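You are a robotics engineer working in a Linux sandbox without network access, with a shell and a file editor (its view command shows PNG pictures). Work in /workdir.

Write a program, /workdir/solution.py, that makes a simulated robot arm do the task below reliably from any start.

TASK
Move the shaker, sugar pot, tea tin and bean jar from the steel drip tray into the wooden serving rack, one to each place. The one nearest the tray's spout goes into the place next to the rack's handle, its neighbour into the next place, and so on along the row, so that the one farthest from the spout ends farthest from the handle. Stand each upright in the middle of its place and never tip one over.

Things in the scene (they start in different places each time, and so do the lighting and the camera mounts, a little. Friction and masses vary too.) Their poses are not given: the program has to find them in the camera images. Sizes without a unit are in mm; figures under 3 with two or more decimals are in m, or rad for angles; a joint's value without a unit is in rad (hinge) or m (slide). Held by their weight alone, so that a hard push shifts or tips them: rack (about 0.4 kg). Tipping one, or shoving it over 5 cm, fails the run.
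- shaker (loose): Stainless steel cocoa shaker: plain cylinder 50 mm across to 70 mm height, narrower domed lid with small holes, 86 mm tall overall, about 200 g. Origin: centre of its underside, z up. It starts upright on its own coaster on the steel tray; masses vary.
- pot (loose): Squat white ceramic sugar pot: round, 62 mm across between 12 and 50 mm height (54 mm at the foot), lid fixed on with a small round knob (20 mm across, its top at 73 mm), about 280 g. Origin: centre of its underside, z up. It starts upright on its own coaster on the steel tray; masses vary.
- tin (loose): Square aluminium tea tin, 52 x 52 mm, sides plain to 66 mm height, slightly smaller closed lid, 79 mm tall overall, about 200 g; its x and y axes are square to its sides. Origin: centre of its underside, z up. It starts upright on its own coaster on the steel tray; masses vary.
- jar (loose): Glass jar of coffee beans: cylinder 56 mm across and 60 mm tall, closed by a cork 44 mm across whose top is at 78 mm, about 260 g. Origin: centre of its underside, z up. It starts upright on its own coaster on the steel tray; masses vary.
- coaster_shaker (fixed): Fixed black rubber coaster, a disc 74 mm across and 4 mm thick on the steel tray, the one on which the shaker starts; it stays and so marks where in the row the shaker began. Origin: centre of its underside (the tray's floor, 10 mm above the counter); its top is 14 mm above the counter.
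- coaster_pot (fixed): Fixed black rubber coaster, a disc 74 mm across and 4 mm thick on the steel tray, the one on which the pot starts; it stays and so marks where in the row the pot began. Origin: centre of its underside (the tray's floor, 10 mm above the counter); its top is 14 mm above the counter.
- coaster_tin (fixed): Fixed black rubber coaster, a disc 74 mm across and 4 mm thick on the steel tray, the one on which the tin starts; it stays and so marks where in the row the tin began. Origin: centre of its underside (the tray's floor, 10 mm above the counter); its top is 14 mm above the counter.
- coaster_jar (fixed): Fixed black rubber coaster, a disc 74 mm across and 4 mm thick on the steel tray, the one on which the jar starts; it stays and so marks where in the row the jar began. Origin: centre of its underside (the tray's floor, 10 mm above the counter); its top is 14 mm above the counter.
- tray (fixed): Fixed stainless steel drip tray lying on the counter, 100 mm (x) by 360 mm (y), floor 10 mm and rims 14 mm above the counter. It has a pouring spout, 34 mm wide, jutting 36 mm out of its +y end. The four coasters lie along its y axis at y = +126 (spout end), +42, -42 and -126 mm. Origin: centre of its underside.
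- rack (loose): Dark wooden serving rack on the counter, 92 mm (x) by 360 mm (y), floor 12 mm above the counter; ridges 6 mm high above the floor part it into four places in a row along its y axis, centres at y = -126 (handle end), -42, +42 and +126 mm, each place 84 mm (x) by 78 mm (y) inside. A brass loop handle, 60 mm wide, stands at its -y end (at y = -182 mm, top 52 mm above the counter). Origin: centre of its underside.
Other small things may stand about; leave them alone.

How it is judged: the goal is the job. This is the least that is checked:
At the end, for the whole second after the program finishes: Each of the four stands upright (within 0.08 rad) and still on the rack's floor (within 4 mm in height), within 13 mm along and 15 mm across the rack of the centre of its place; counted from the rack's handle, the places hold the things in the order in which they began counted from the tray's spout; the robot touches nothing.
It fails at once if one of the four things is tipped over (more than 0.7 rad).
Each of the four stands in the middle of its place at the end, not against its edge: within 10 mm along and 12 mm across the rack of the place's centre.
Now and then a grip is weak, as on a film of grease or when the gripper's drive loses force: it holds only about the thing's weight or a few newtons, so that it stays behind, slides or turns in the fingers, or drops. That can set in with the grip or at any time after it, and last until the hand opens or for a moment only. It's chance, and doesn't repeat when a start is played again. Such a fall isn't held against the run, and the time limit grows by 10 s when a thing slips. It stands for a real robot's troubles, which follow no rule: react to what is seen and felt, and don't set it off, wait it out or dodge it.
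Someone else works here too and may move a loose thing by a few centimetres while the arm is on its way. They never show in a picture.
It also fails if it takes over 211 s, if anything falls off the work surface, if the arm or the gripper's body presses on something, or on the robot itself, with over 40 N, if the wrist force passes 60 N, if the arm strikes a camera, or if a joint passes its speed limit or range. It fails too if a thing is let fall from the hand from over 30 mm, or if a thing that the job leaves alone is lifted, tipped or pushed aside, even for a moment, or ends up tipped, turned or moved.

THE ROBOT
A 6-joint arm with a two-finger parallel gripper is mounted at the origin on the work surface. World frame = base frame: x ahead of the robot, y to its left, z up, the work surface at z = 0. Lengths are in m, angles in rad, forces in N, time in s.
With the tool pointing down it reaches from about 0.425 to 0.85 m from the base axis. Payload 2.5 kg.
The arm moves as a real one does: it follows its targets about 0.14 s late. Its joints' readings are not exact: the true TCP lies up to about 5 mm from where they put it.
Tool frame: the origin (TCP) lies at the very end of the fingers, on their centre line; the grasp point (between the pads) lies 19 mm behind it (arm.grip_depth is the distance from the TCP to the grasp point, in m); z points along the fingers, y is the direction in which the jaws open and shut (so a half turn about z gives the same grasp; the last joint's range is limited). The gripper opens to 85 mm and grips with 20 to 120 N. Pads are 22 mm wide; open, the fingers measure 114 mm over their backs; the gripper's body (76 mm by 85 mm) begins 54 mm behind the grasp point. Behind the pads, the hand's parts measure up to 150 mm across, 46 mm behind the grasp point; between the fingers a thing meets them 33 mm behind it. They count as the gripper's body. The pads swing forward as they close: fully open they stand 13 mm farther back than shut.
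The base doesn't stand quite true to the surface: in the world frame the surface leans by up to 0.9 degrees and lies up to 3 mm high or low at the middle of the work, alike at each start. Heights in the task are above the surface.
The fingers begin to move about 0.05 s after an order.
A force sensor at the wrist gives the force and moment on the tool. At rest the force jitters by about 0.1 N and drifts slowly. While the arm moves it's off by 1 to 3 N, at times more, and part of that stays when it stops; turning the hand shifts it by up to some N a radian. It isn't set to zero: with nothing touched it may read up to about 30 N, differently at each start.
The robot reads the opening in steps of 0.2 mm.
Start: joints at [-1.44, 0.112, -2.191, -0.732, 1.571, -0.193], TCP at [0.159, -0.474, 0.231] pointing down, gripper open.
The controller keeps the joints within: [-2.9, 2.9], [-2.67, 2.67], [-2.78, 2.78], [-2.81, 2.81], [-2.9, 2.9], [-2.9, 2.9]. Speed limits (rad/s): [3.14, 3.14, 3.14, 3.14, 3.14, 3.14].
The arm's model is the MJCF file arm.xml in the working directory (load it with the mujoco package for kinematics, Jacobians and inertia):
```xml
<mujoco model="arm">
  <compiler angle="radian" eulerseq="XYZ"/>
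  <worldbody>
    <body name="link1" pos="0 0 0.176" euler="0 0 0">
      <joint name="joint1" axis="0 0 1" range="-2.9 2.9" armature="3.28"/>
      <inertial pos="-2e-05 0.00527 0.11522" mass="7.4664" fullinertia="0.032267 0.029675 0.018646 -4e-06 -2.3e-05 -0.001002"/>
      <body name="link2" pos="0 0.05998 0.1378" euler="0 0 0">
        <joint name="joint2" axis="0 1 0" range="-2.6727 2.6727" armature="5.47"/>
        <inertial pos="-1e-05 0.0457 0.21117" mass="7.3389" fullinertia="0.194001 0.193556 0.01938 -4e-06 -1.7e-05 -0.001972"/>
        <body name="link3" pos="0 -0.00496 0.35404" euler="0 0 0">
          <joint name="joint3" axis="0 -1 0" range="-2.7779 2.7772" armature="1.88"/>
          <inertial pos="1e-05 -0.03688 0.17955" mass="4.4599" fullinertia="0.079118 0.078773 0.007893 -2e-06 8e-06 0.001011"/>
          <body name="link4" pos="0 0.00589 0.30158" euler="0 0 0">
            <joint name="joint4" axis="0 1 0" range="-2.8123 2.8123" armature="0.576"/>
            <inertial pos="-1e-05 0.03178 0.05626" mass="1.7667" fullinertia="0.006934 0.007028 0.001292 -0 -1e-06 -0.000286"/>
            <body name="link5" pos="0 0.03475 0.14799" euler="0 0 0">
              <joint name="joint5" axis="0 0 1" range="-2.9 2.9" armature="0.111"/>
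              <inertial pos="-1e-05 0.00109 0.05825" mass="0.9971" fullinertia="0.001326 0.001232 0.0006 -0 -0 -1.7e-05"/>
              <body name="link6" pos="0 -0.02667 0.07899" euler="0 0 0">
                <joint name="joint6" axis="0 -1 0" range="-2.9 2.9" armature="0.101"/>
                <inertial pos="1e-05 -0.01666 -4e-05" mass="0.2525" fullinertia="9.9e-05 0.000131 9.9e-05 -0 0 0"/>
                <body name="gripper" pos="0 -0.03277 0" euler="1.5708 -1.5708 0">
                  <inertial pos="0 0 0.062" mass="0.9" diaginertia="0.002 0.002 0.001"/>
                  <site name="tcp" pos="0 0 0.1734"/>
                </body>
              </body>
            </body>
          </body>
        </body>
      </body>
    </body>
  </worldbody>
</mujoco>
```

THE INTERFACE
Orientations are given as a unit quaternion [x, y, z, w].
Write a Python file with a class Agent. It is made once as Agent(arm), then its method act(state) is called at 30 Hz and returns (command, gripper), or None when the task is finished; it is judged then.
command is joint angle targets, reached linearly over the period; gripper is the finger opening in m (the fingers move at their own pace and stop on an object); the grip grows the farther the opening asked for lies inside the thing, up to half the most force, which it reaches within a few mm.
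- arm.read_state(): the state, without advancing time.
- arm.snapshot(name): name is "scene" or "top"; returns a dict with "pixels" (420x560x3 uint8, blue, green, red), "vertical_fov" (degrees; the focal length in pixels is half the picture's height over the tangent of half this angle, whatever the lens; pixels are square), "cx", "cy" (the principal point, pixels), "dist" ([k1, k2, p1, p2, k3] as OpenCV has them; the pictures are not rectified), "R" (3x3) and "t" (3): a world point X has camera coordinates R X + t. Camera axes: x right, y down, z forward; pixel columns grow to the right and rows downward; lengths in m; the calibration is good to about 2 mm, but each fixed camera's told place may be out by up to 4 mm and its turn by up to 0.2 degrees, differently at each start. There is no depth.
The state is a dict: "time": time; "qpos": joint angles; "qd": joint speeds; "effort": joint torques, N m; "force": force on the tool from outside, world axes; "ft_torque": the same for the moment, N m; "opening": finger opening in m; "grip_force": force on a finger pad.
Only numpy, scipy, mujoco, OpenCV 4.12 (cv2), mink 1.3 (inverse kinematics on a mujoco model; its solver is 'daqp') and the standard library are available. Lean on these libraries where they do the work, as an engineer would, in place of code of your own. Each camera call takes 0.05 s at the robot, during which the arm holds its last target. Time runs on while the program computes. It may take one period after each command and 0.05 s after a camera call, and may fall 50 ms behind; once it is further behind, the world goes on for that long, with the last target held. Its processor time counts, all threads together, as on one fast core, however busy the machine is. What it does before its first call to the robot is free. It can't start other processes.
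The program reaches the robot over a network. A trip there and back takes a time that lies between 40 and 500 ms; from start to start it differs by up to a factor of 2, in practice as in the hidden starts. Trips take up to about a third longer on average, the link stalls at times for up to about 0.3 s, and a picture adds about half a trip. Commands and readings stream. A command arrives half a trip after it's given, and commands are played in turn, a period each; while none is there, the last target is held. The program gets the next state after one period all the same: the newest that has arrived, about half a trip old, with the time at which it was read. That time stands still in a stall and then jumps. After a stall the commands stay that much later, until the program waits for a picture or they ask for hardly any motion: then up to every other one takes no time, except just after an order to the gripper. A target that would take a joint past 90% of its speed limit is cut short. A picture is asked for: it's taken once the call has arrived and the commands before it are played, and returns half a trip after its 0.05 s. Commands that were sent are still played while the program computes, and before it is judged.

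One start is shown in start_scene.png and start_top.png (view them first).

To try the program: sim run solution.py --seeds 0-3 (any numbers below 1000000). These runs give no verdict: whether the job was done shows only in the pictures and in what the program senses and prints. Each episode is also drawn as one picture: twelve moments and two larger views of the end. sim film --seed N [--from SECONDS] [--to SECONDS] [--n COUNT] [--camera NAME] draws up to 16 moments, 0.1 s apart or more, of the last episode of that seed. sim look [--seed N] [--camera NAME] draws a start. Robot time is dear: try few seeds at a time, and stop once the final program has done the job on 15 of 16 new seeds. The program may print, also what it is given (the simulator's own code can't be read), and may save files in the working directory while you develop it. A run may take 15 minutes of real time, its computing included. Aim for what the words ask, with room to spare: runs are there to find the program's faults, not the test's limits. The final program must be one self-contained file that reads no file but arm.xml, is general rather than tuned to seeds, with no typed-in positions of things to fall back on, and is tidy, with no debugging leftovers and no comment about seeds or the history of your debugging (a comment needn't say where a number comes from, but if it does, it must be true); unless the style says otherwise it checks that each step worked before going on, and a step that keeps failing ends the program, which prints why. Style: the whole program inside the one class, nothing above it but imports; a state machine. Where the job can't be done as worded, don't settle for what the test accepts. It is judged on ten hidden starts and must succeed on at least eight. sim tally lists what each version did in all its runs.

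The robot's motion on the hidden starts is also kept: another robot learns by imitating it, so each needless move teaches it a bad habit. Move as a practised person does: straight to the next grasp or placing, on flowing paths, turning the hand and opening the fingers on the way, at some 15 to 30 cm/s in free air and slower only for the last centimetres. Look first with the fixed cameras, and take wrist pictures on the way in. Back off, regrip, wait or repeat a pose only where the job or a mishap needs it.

View /workdir/start_scene.png

View /workdir/start_top.png

```bash
cd /workdir; ls -la; cat arm.xml | head -5; sim --help; sim run --help; sim look --help; sim film --help; nproc; python -V
```

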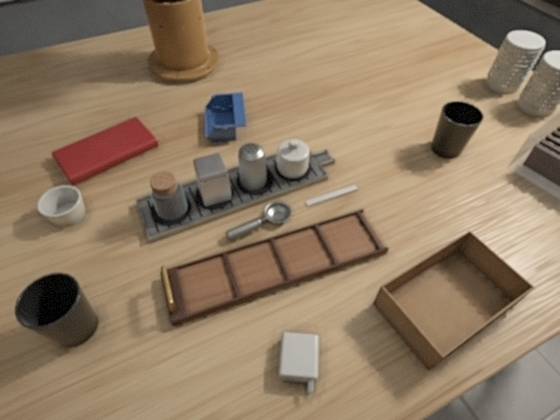

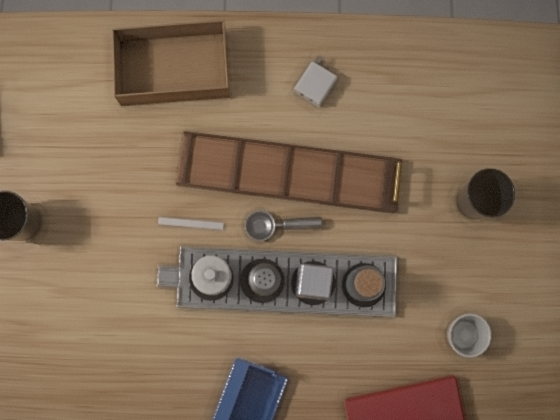

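```text
total 600
drwxr-xr-x  3 agent agent   4096 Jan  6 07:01 .
drwxr-xr-x 23 root  root    4096 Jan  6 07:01 ..
-rw-r--r--  1 agent agent   2103 Jan  1  1970 arm.xml
drwxr-xr-x  2 agent agent   4096 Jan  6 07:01 pics
-rw-r--r--  1 agent agent 314598 Jan  1  1970 start_scene.png
-rw-r--r--  1 agent agent 280793 Jan  1  1970 start_top.png
<mujoco model="arm">
  <compiler angle="radian" eulerseq="XYZ"/>
  <worldbody>
    <body name="link1" pos="0 0 0.176" euler="0 0 0">
      <joint name="joint1" axis="0 0 1" range="-2.9 2.9" armature="3.28"/>
usage: sim [-h] {run,look,film,tally} ...

positional arguments:
  {run,look,film,tally}

options:
  -h, --help            show this help message and exit
usage: sim run [-h] [--seeds SEEDS] [--film] program

positional arguments:
  program

options:
  -h, --help     show this help message and exit
  --seeds SEEDS
  --film
usage: sim look [-h] [--seed SEED] [--camera CAMERA]

options:
  -h, --help       show this help message and exit
  --seed SEED
  --camera CAMERA
usage: sim film [-h] [--seed SEED] [--from START] [--to STOP] [--n N]
                [--camera CAMERA]

options:
  -h, --help       show this help message and exit
  --seed SEED
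  --from START
  --to STOP
  --n N
  --camera CAMERA
4
Python 3.13.15
```

```bash
cd /workdir; for s in 1 2 3; do sim look --seed $s; done; sim look --seed 1 --camera top; ls -la pics; sim tally
```

```text
picture: /workdir/pics/look_1.png
picture: /workdir/pics/look_2.png
picture: /workdir/pics/look_3.png
picture: /workdir/pics/look_4.png
total 1208
drwxr-xr-x 2 agent agent   4096 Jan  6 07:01 .
drwxr-xr-x 3 agent agent   4096 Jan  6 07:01 ..
-rw-r--r-- 1 agent agent 313388 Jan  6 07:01 look_1.png
-rw-r--r-- 1 agent agent 310033 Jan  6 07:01 look_2.png
-rw-r--r-- 1 agent agent 310931 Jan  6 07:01 look_3.png
-rw-r--r-- 1 agent agent 286927 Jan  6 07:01 look_4.png
no runs yet
```

```bash
cd /workdir; mkdir -p data; cat > capture.py <<'E'
import pickle, time, os, glob
import numpy as np
class Agent:
    def __init__(s, arm):
        s.arm=arm
    def act(s, st):
        d={'state':st}
        print([a for a in dir(s.arm) if not a.startswith('_')], s.arm.grip_depth)
        for k in ('top','scene','top2','scene2'):
            d[k]=s.arm.snapshot(k.rstrip('2')); print(k, s.arm.read_state()['time'])
        n=len(glob.glob('data/cap*.pkl'))
        pickle.dump(d,open(f'data/cap{n}.pkl','wb'))
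        print(st)
        for k in ('top','scene'): print({a:b for a,b in d[k].items() if a!='pixels'})
        return None
E
sim run capture.py --seeds 0-1; ls data
```

```text
seed 0: ran (3.76 s)
  peaks (forces smoothed over 0.04 s; joint_speed as a share of its limit): {'wrist_N': 0.3, 'joint_speed': 0.0}
  printed:
    ['MotionError', 'grip_depth', 'read_state', 'snapshot'] 0.0187
    top 0.4333
    scene 1.05
    top2 1.6667
    scene2 2.275
    {'time': 0.0, 'qpos': array([-1.44041574,  0.11650558, -2.19817608, -0.727198  ,  1.57083509,
           -0.19250438]), 'qd': array([ 0.00182775, -0.00548451,  0.00418862, -0.0065544 , -0.00267657,
           -0.00016341]), 'effort': array([-3.41405310e-01, -2.58019652e+01,  1.97477286e+01, -5.75933805e+00,
           -1.56176787e-02,  9.03699031e-03]), 'force': array([  4.71180092,   9.08395517, -15.21740249]), 'ft_torque': array([ 0.29253482, -0.01638533,  0.08233214]), 'grip_force': 0.0, 'opening': 0.085409}
    {'vertical_fov': 32.92417180807176, 'cx': 270.2891619552361, 'cy': 212.1838258378452, 'dist': array([-0.18658774,  0.        ,  0.        ,  0.        ,  0.        ]), 'R': array([[-5.93285625e-03, -9.99982330e-01,  3.74516741e-04],
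           [-9.91299034e-01,  5.83208883e-03, -1.31499852e-01],
           [ 1.31495345e-01, -1.15142781e-03, -9.91316119e-01]]), 't': array([-0.0188797 ,  0.57061948,  1.1057126 ])}
    {'vertical_fov': 56.94220541270889, 'cx': 277.8829533935471, 'cy': 205.28136575356714, 'dist': array([0.02750822, 0.        , 0.        , 0.        , 0.        ]), 'R': array([[ 0.44364833,  0.89613788,  0.01063265],
           [ 0.72953588, -0.3542274 , -0.5850644 ],
           [-0.520532  ,  0.26731975, -0.81091713]]), 't': array([-0.24087199, -0.39216465,  0.99978925])}
seed 1: ran (3.48 s)
  peaks (forces smoothed over 0.04 s; joint_speed as a share of its limit): {'wrist_N': 0.3, 'joint_speed': 0.0}
  printed:
    ['MotionError', 'grip_depth', 'read_state', 'snapshot'] 0.0187
    top 0.375
    scene 0.925
    top2 1.4667
    scene2 2.0083
    {'time': 0.0, 'qpos': array([-1.4404137 ,  0.11650744, -2.19817891, -0.72720002,  1.57083567,
           -0.192499  ]), 'qd': array([-0.000293  , -0.00398953,  0.00464094, -0.00540567,  0.00322483,
            0.00251249]), 'effort': array([-3.36459137e-01, -2.58318746e+01,  1.97590175e+01, -5.75595077e+00,
            9.58691449e-03,  2.11537597e-02]), 'force': array([ 1.36045217, -8.64012591, -3.92347681]), 'ft_torque': array([0.03251182, 0.00481294, 0.02245284]), 'grip_force': 0.0, 'opening': 0.085409}
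    {'vertical_fov': 32.92417180807176, 'cx': 270.2891619552361, 'cy': 212.1838258378452, 'dist': array([-0.18658774,  0.        ,  0.        ,  0.        ,  0.        ]), 'R': array([[-0.02006852, -0.99979093, -0.00391747],
           [-0.98987655,  0.02041985, -0.14045445],
           [ 0.14050508,  0.0010591 , -0.99007939]]), 't': array([0.00164792, 0.56856469, 1.12489417])}
    {'vertical_fov': 56.94220541270889, 'cx': 277.8829533935471, 'cy': 205.28136575356714, 'dist': array([0.02750822, 0.        , 0.        , 0.        , 0.        ]), 'R': array([[ 0.49729362,  0.86745246,  0.01500947],
           [ 0.68044901, -0.37923871, -0.62703042],
           [-0.53822691,  0.3220314 , -0.77885016]]), 't': array([-0.27952906, -0.36044098,  0.98762748])}
2 run
cap0.pkl
cap1.pkl
```

```bash
cd /workdir; sed -i "s/for k in ('top','scene','top2','scene2')/for k in ('top','scene')/; /print/{/snapshot/!d}; s/; print(k.*//" capture.py; cat capture.py; sim run capture.py --seeds 2-11 | grep seed; cat > v.py <<'E'
import pickle,cv2,numpy as np
D=[pickle.load(open(f'data/cap{i}.pkl','rb')) for i in range(12)]
for c in ('top','scene'):
    cv2.imwrite(f'pics/all_{c}.png',np.vstack([np.hstack([D[r*3+k][c]['pixels'] for k in range(3)]) for r in range(4)]))
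for d in D:
    print([(-d[c]['R'].T@d[c]['t']).round(3) for c in ('top','scene')], d['top']['vertical_fov'], d['top']['dist'][0])
cv2.imwrite('pics/z.png',np.vstack([cv2.resize(D[0]['top']['pixels'][110:340,130:440],None,fx=4,fy=4,interpolation=cv2.INTER_CUBIC),cv2.resize(D[0]['scene']['pixels'][110:340,110:420],None,fx=4,fy=4,interpolation=cv2.INTER_CUBIC)]))
E
python v.py
```

```text
import pickle, time, os, glob
import numpy as np
class Agent:
    def __init__(s, arm):
        s.arm=arm
    def act(s, st):
        d={'state':st}
        for k in ('top','scene'):
            d[k]=s.arm.snapshot(k.rstrip('2'))
        n=len(glob.glob('data/cap*.pkl'))
        pickle.dump(d,open(f'data/cap{n}.pkl','wb'))
        return None
seed 2: ran (2.6 s)
seed 3: ran (2.85 s)
seed 4: ran (2.49 s)
seed 5: ran (2.88 s)
seed 6: ran (2.68 s)
seed 7: ran (2.31 s)
seed 8: ran (2.85 s)
seed 9: ran (2.62 s)
seed 10: ran (2.9 s)
seed 11: ran (2.26 s)
[array([ 0.405, -0.011,  1.194]), array([ 0.916, -0.212,  0.547])] 32.92417180807176 -0.18658774112755042
[array([ 0.42 , -0.021,  1.171]), array([ 0.913, -0.19 ,  0.584])] 32.92417180807176 -0.18658774112755042
[array([ 0.428, -0.01 ,  1.198]), array([ 0.932, -0.202,  0.573])] 32.92417180807176 -0.18658774112755042
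[array([0.414, 0.007, 1.197]), array([ 0.934, -0.186,  0.572])] 32.92417180807176 -0.18658774112755042
[array([4.140e-01, 1.000e-03, 1.185e+00]), array([ 0.919, -0.204,  0.571])] 32.92417180807176 -0.18658774112755042
[array([ 0.405, -0.024,  1.198]), array([ 0.93 , -0.176,  0.571])] 32.92417180807176 -0.18658774112755042
[array([ 0.402, -0.019,  1.177]), array([ 0.909, -0.209,  0.546])] 32.92417180807176 -0.18658774112755042
[array([ 0.442, -0.025,  1.186]), array([ 0.915, -0.198,  0.577])] 32.92417180807176 -0.18658774112755042
[array([ 4.360e-01, -1.000e-03,  1.188e+00]), array([ 0.946, -0.192,  0.546])] 32.92417180807176 -0.18658774112755042
[array([ 0.413, -0.012,  1.197]), array([ 0.923, -0.184,  0.558])] 32.92417180807176 -0.18658774112755042
[array([ 0.412, -0.019,  1.203]), array([ 0.909, -0.174,  0.57 ])] 32.92417180807176 -0.18658774112755042
[array([ 0.44 , -0.019,  1.204]), array([ 0.917, -0.187,  0.569])] 32.92417180807176 -0.18658774112755042
```

View /workdir/pics/all_top.png

View /workdir/pics/all_scene.png

View /workdir/pics/z.png

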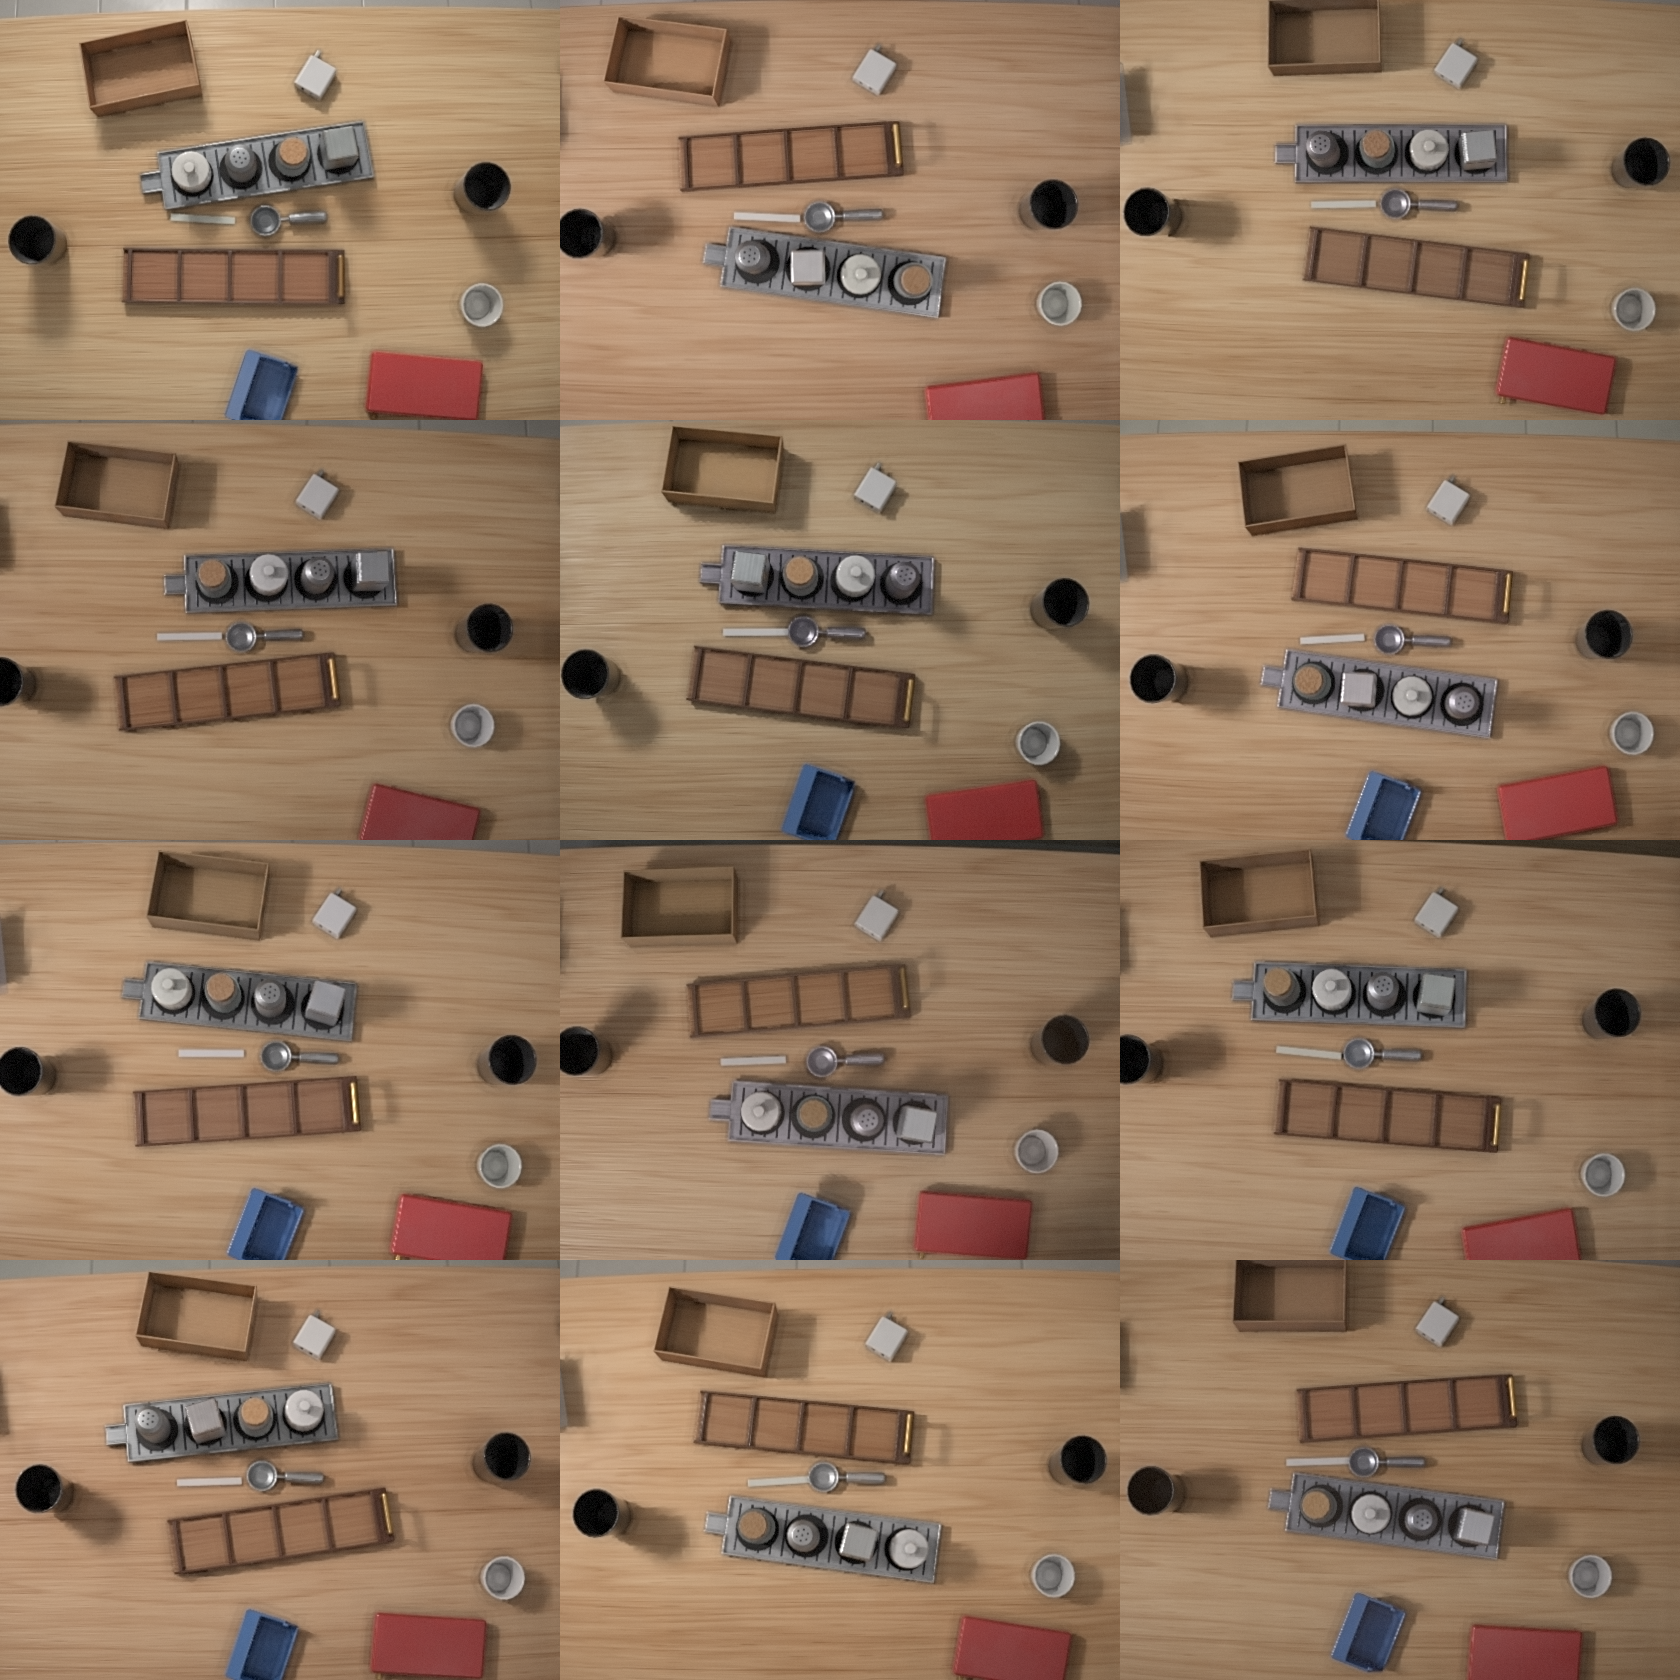

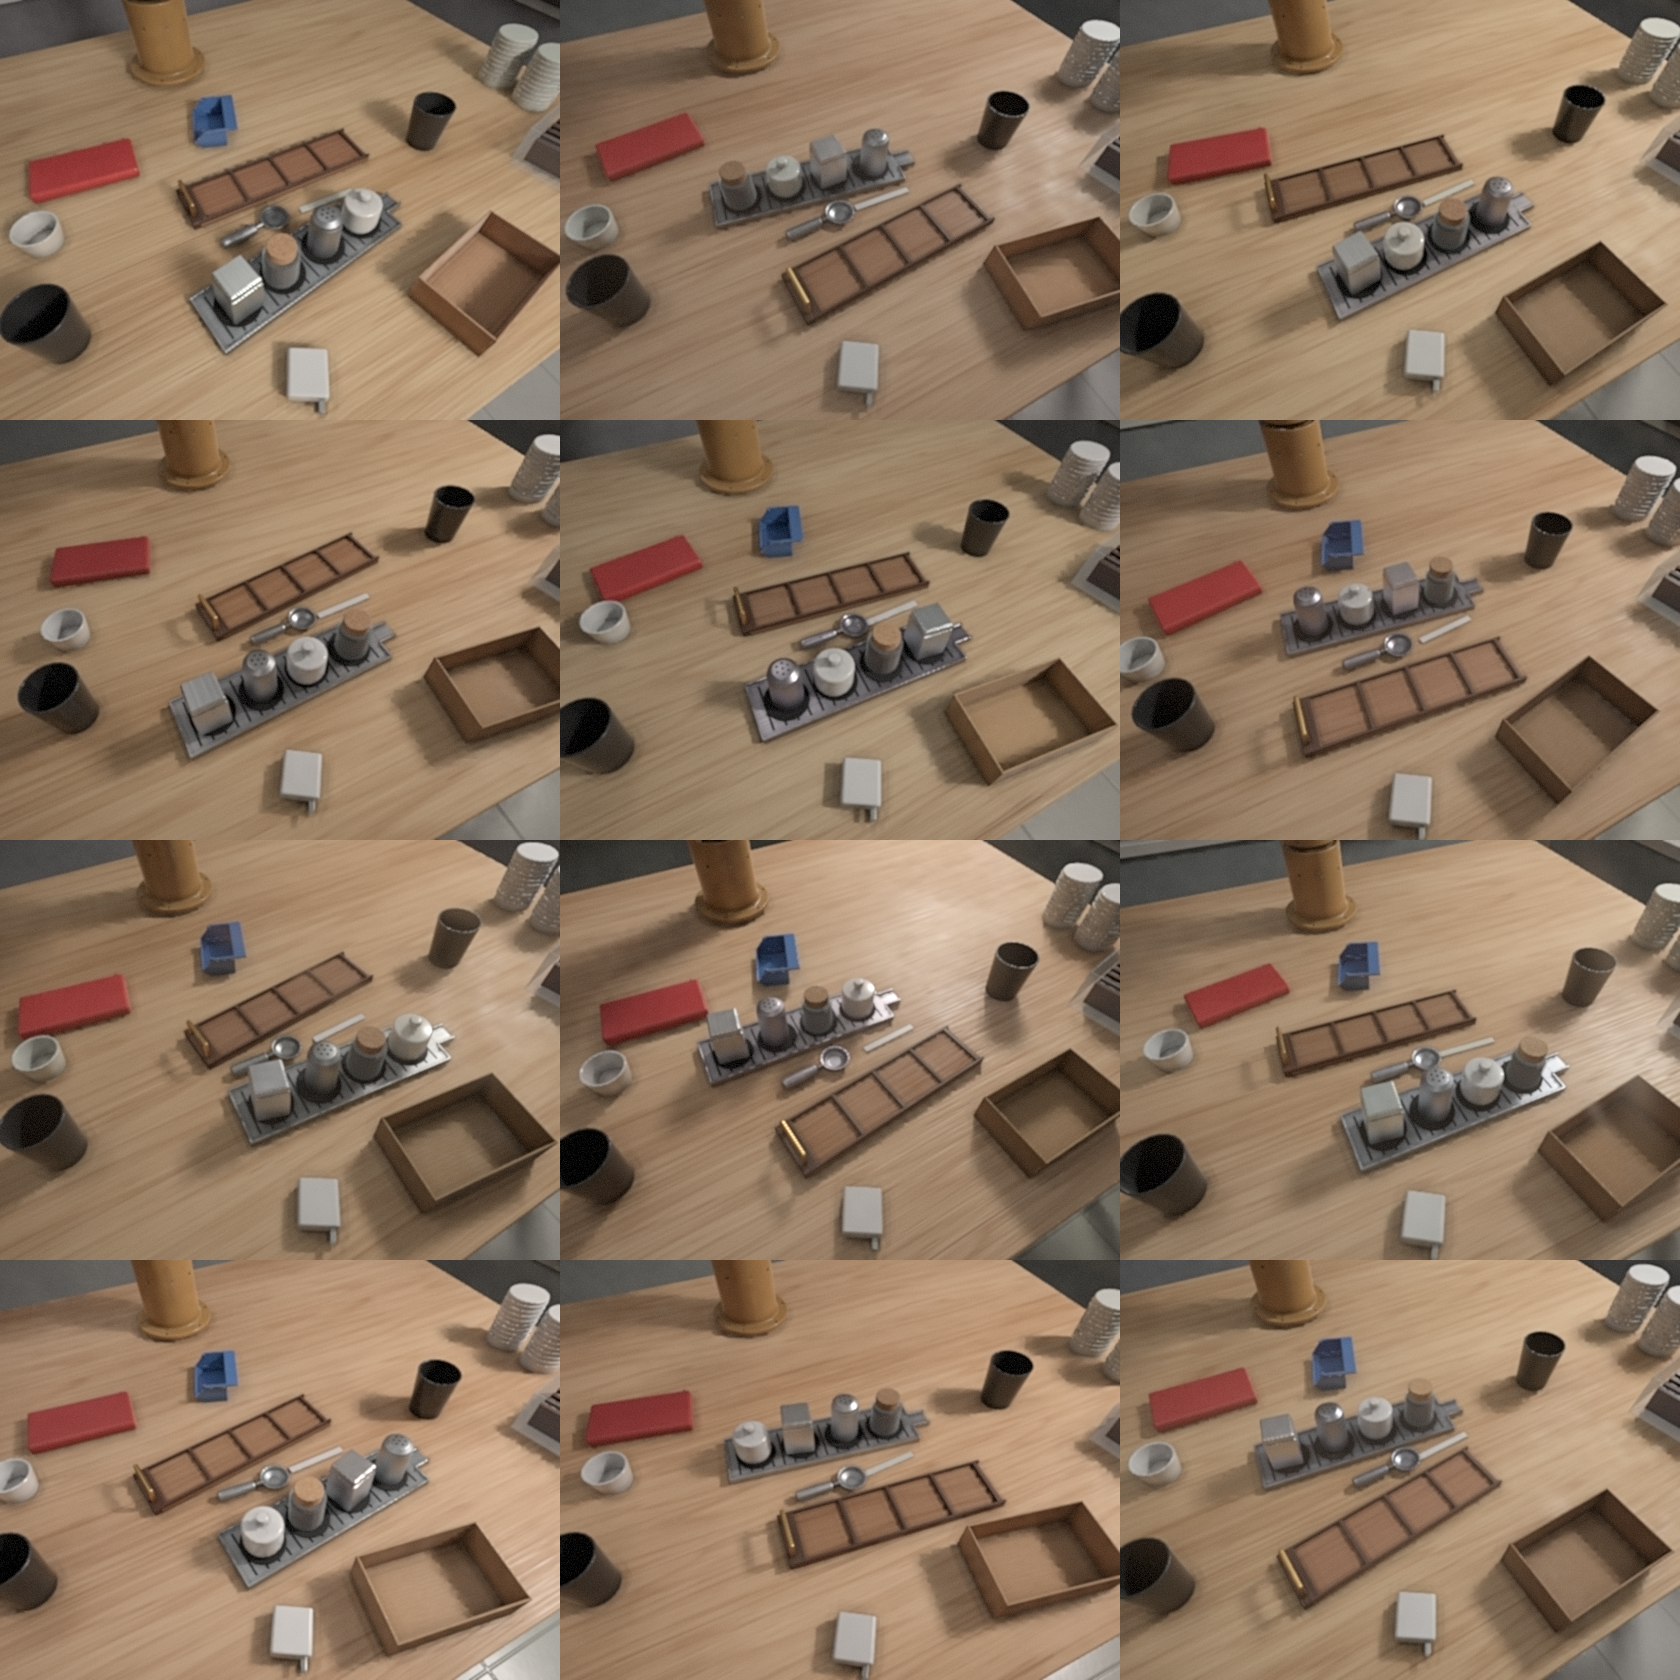

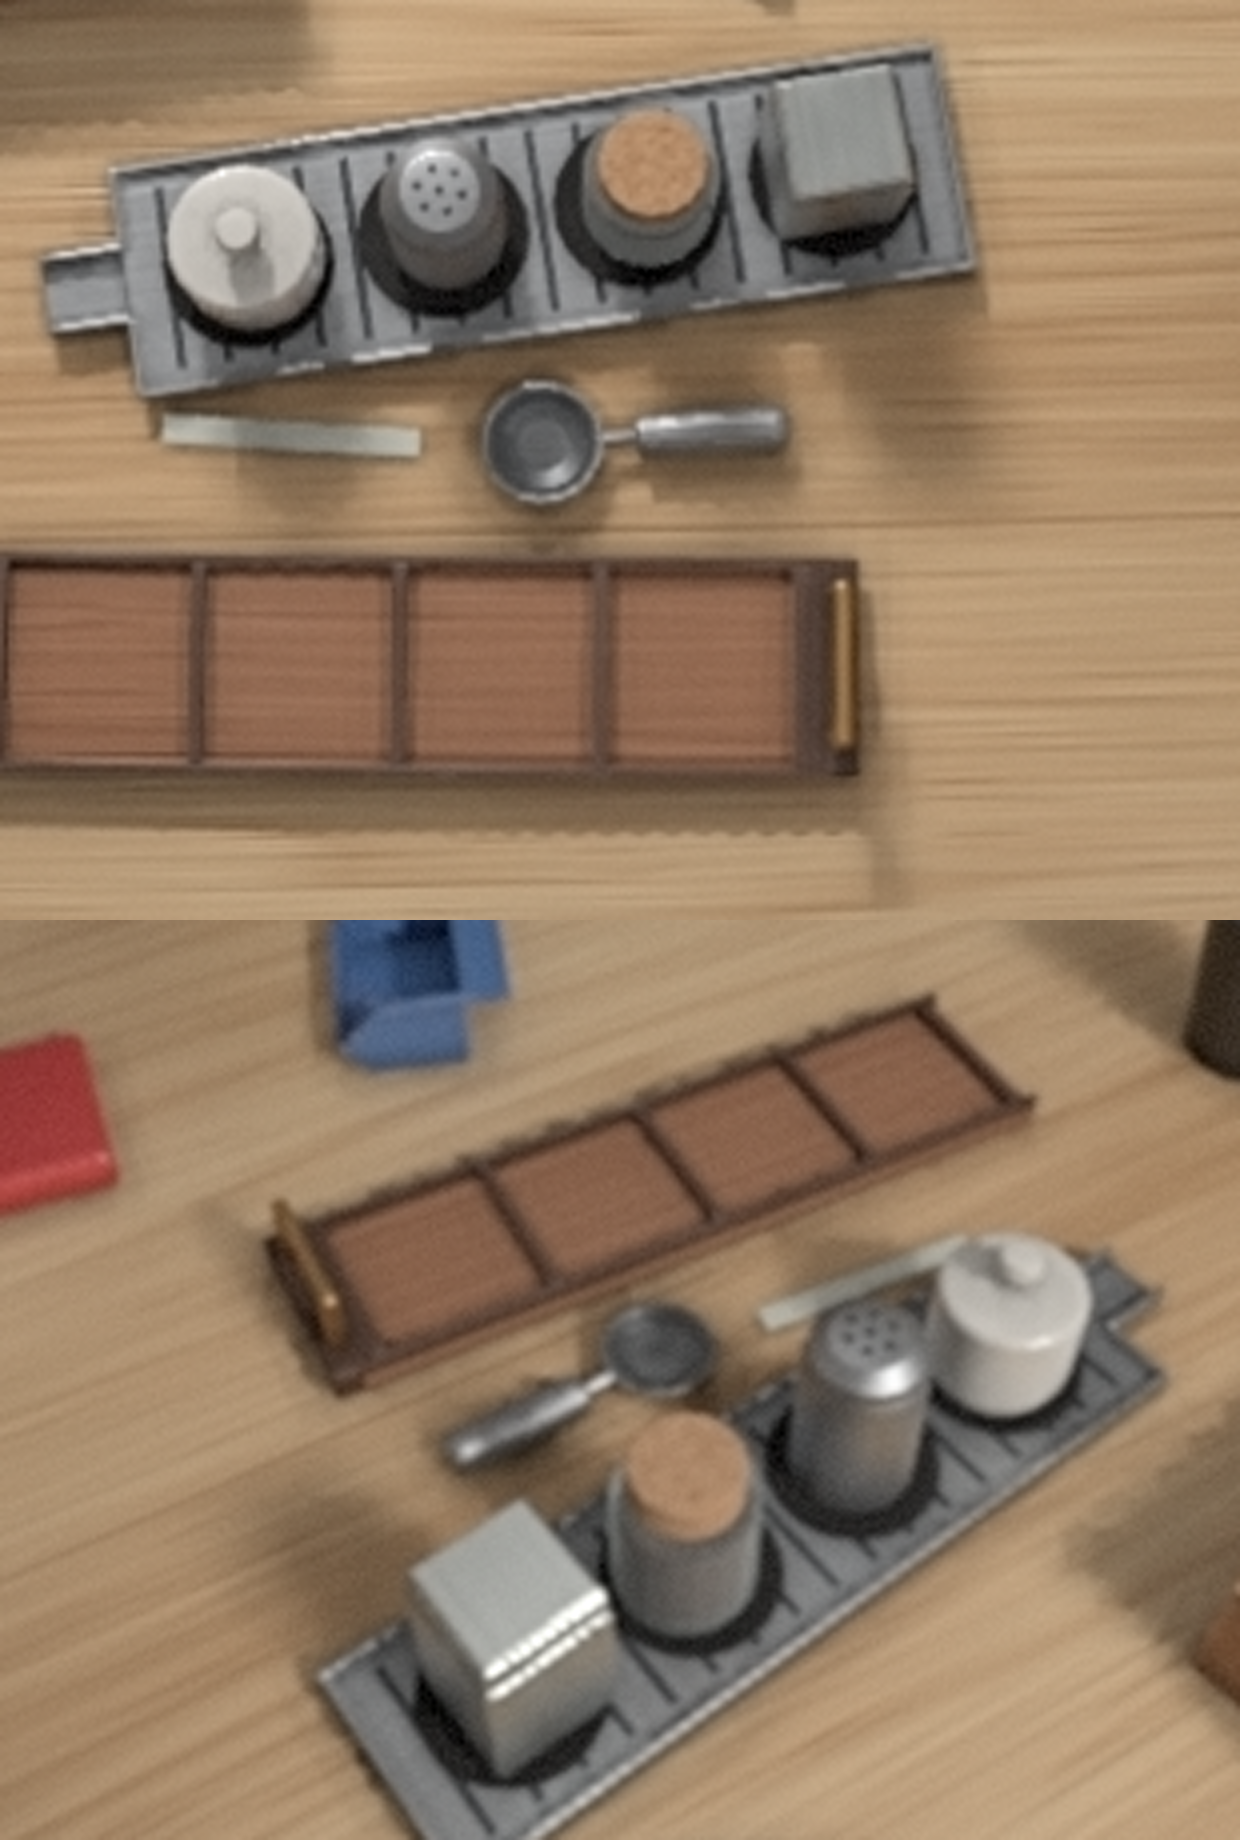

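```bash
cd /workdir; cat > v2.py <<'E'
import pickle,cv2,numpy as np, mujoco
D=[pickle.load(open(f'data/cap{i}.pkl','rb')) for i in range(12)]
def z(i,c,x,y,w=200,h=130): return cv2.resize(D[i][c]['pixels'][y:y+h,x:x+w],None,fx=4.5,fy=4.5,interpolation=cv2.INTER_CUBIC)
cv2.imwrite('pics/z.png',np.vstack([np.hstack([z(4,'scene',180,170,220,150),z(7,'scene',130,120,220,150)]),np.hstack([z(9,'scene',215,160,220,150),z(5,'scene',150,120,220,150)])]))
m=mujoco.MjModel.from_xml_path('arm.xml');d=mujoco.MjData(m)
for q in ([-1.44, 0.112, -2.191, -0.732, 1.571, -0.193],D[0]['state']['qpos']):
    d.qpos[:]=q;mujoco.mj_forward(m,d);print(d.site_xpos,d.site_xmat.reshape(3,3).round(3),d.qfrc_bias)
print([d['state']['qpos'].round(4) for d in D])
E
python v2.py
```

View /workdir/pics/z.png

```text
[[ 0.15890094 -0.4741133   0.23112627]] [[ 0.318 -0.948  0.   ]
 [-0.948 -0.318  0.   ]
 [-0.    -0.    -1.   ]] [ 0.00000000e+00 -2.49670041e+01  2.00170725e+01 -5.55830857e+00
  1.47529811e-04  1.93690141e-08]
[[ 0.1580615  -0.46956746  0.22462761]] [[ 0.317 -0.948 -0.002]
 [-0.948 -0.317  0.017]
 [-0.016 -0.003 -1.   ]] [ 0.00000000e+00 -2.49924410e+01  1.98441550e+01 -5.53826804e+00
 -4.44947087e-05 -1.18319760e-07]
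[array([-1.4404,  0.1165, -2.1982, -0.7272,  1.5708, -0.1925]), array([-1.4404,  0.1165, -2.1982, -0.7272,  1.5708, -0.1925]), array([-1.4404,  0.1165, -2.1982, -0.7272,  1.5708, -0.1925]), array([-1.4404,  0.1165, -2.1982, -0.7272,  1.5708, -0.1925]), array([-1.4404,  0.1165, -2.1982, -0.7272,  1.5708, -0.1925]), array([-1.4404,  0.1165, -2.1982, -0.7272,  1.5708, -0.1925]), array([-1.4404,  0.1165, -2.1982, -0.7272,  1.5708, -0.1925]), array([-1.4404,  0.1165, -2.1982, -0.7272,  1.5708, -0.1925]), array([-1.4404,  0.1165, -2.1982, -0.7272,  1.5708, -0.1925]), array([-1.4404,  0.1165, -2.1982, -0.7272,  1.5708, -0.1925]), array([-1.4404,  0.1165, -2.1982, -0.7272,  1.5708, -0.1925]), array([-1.4404,  0.1165, -2.1982, -0.7272,  1.5708, -0.1925])]
```

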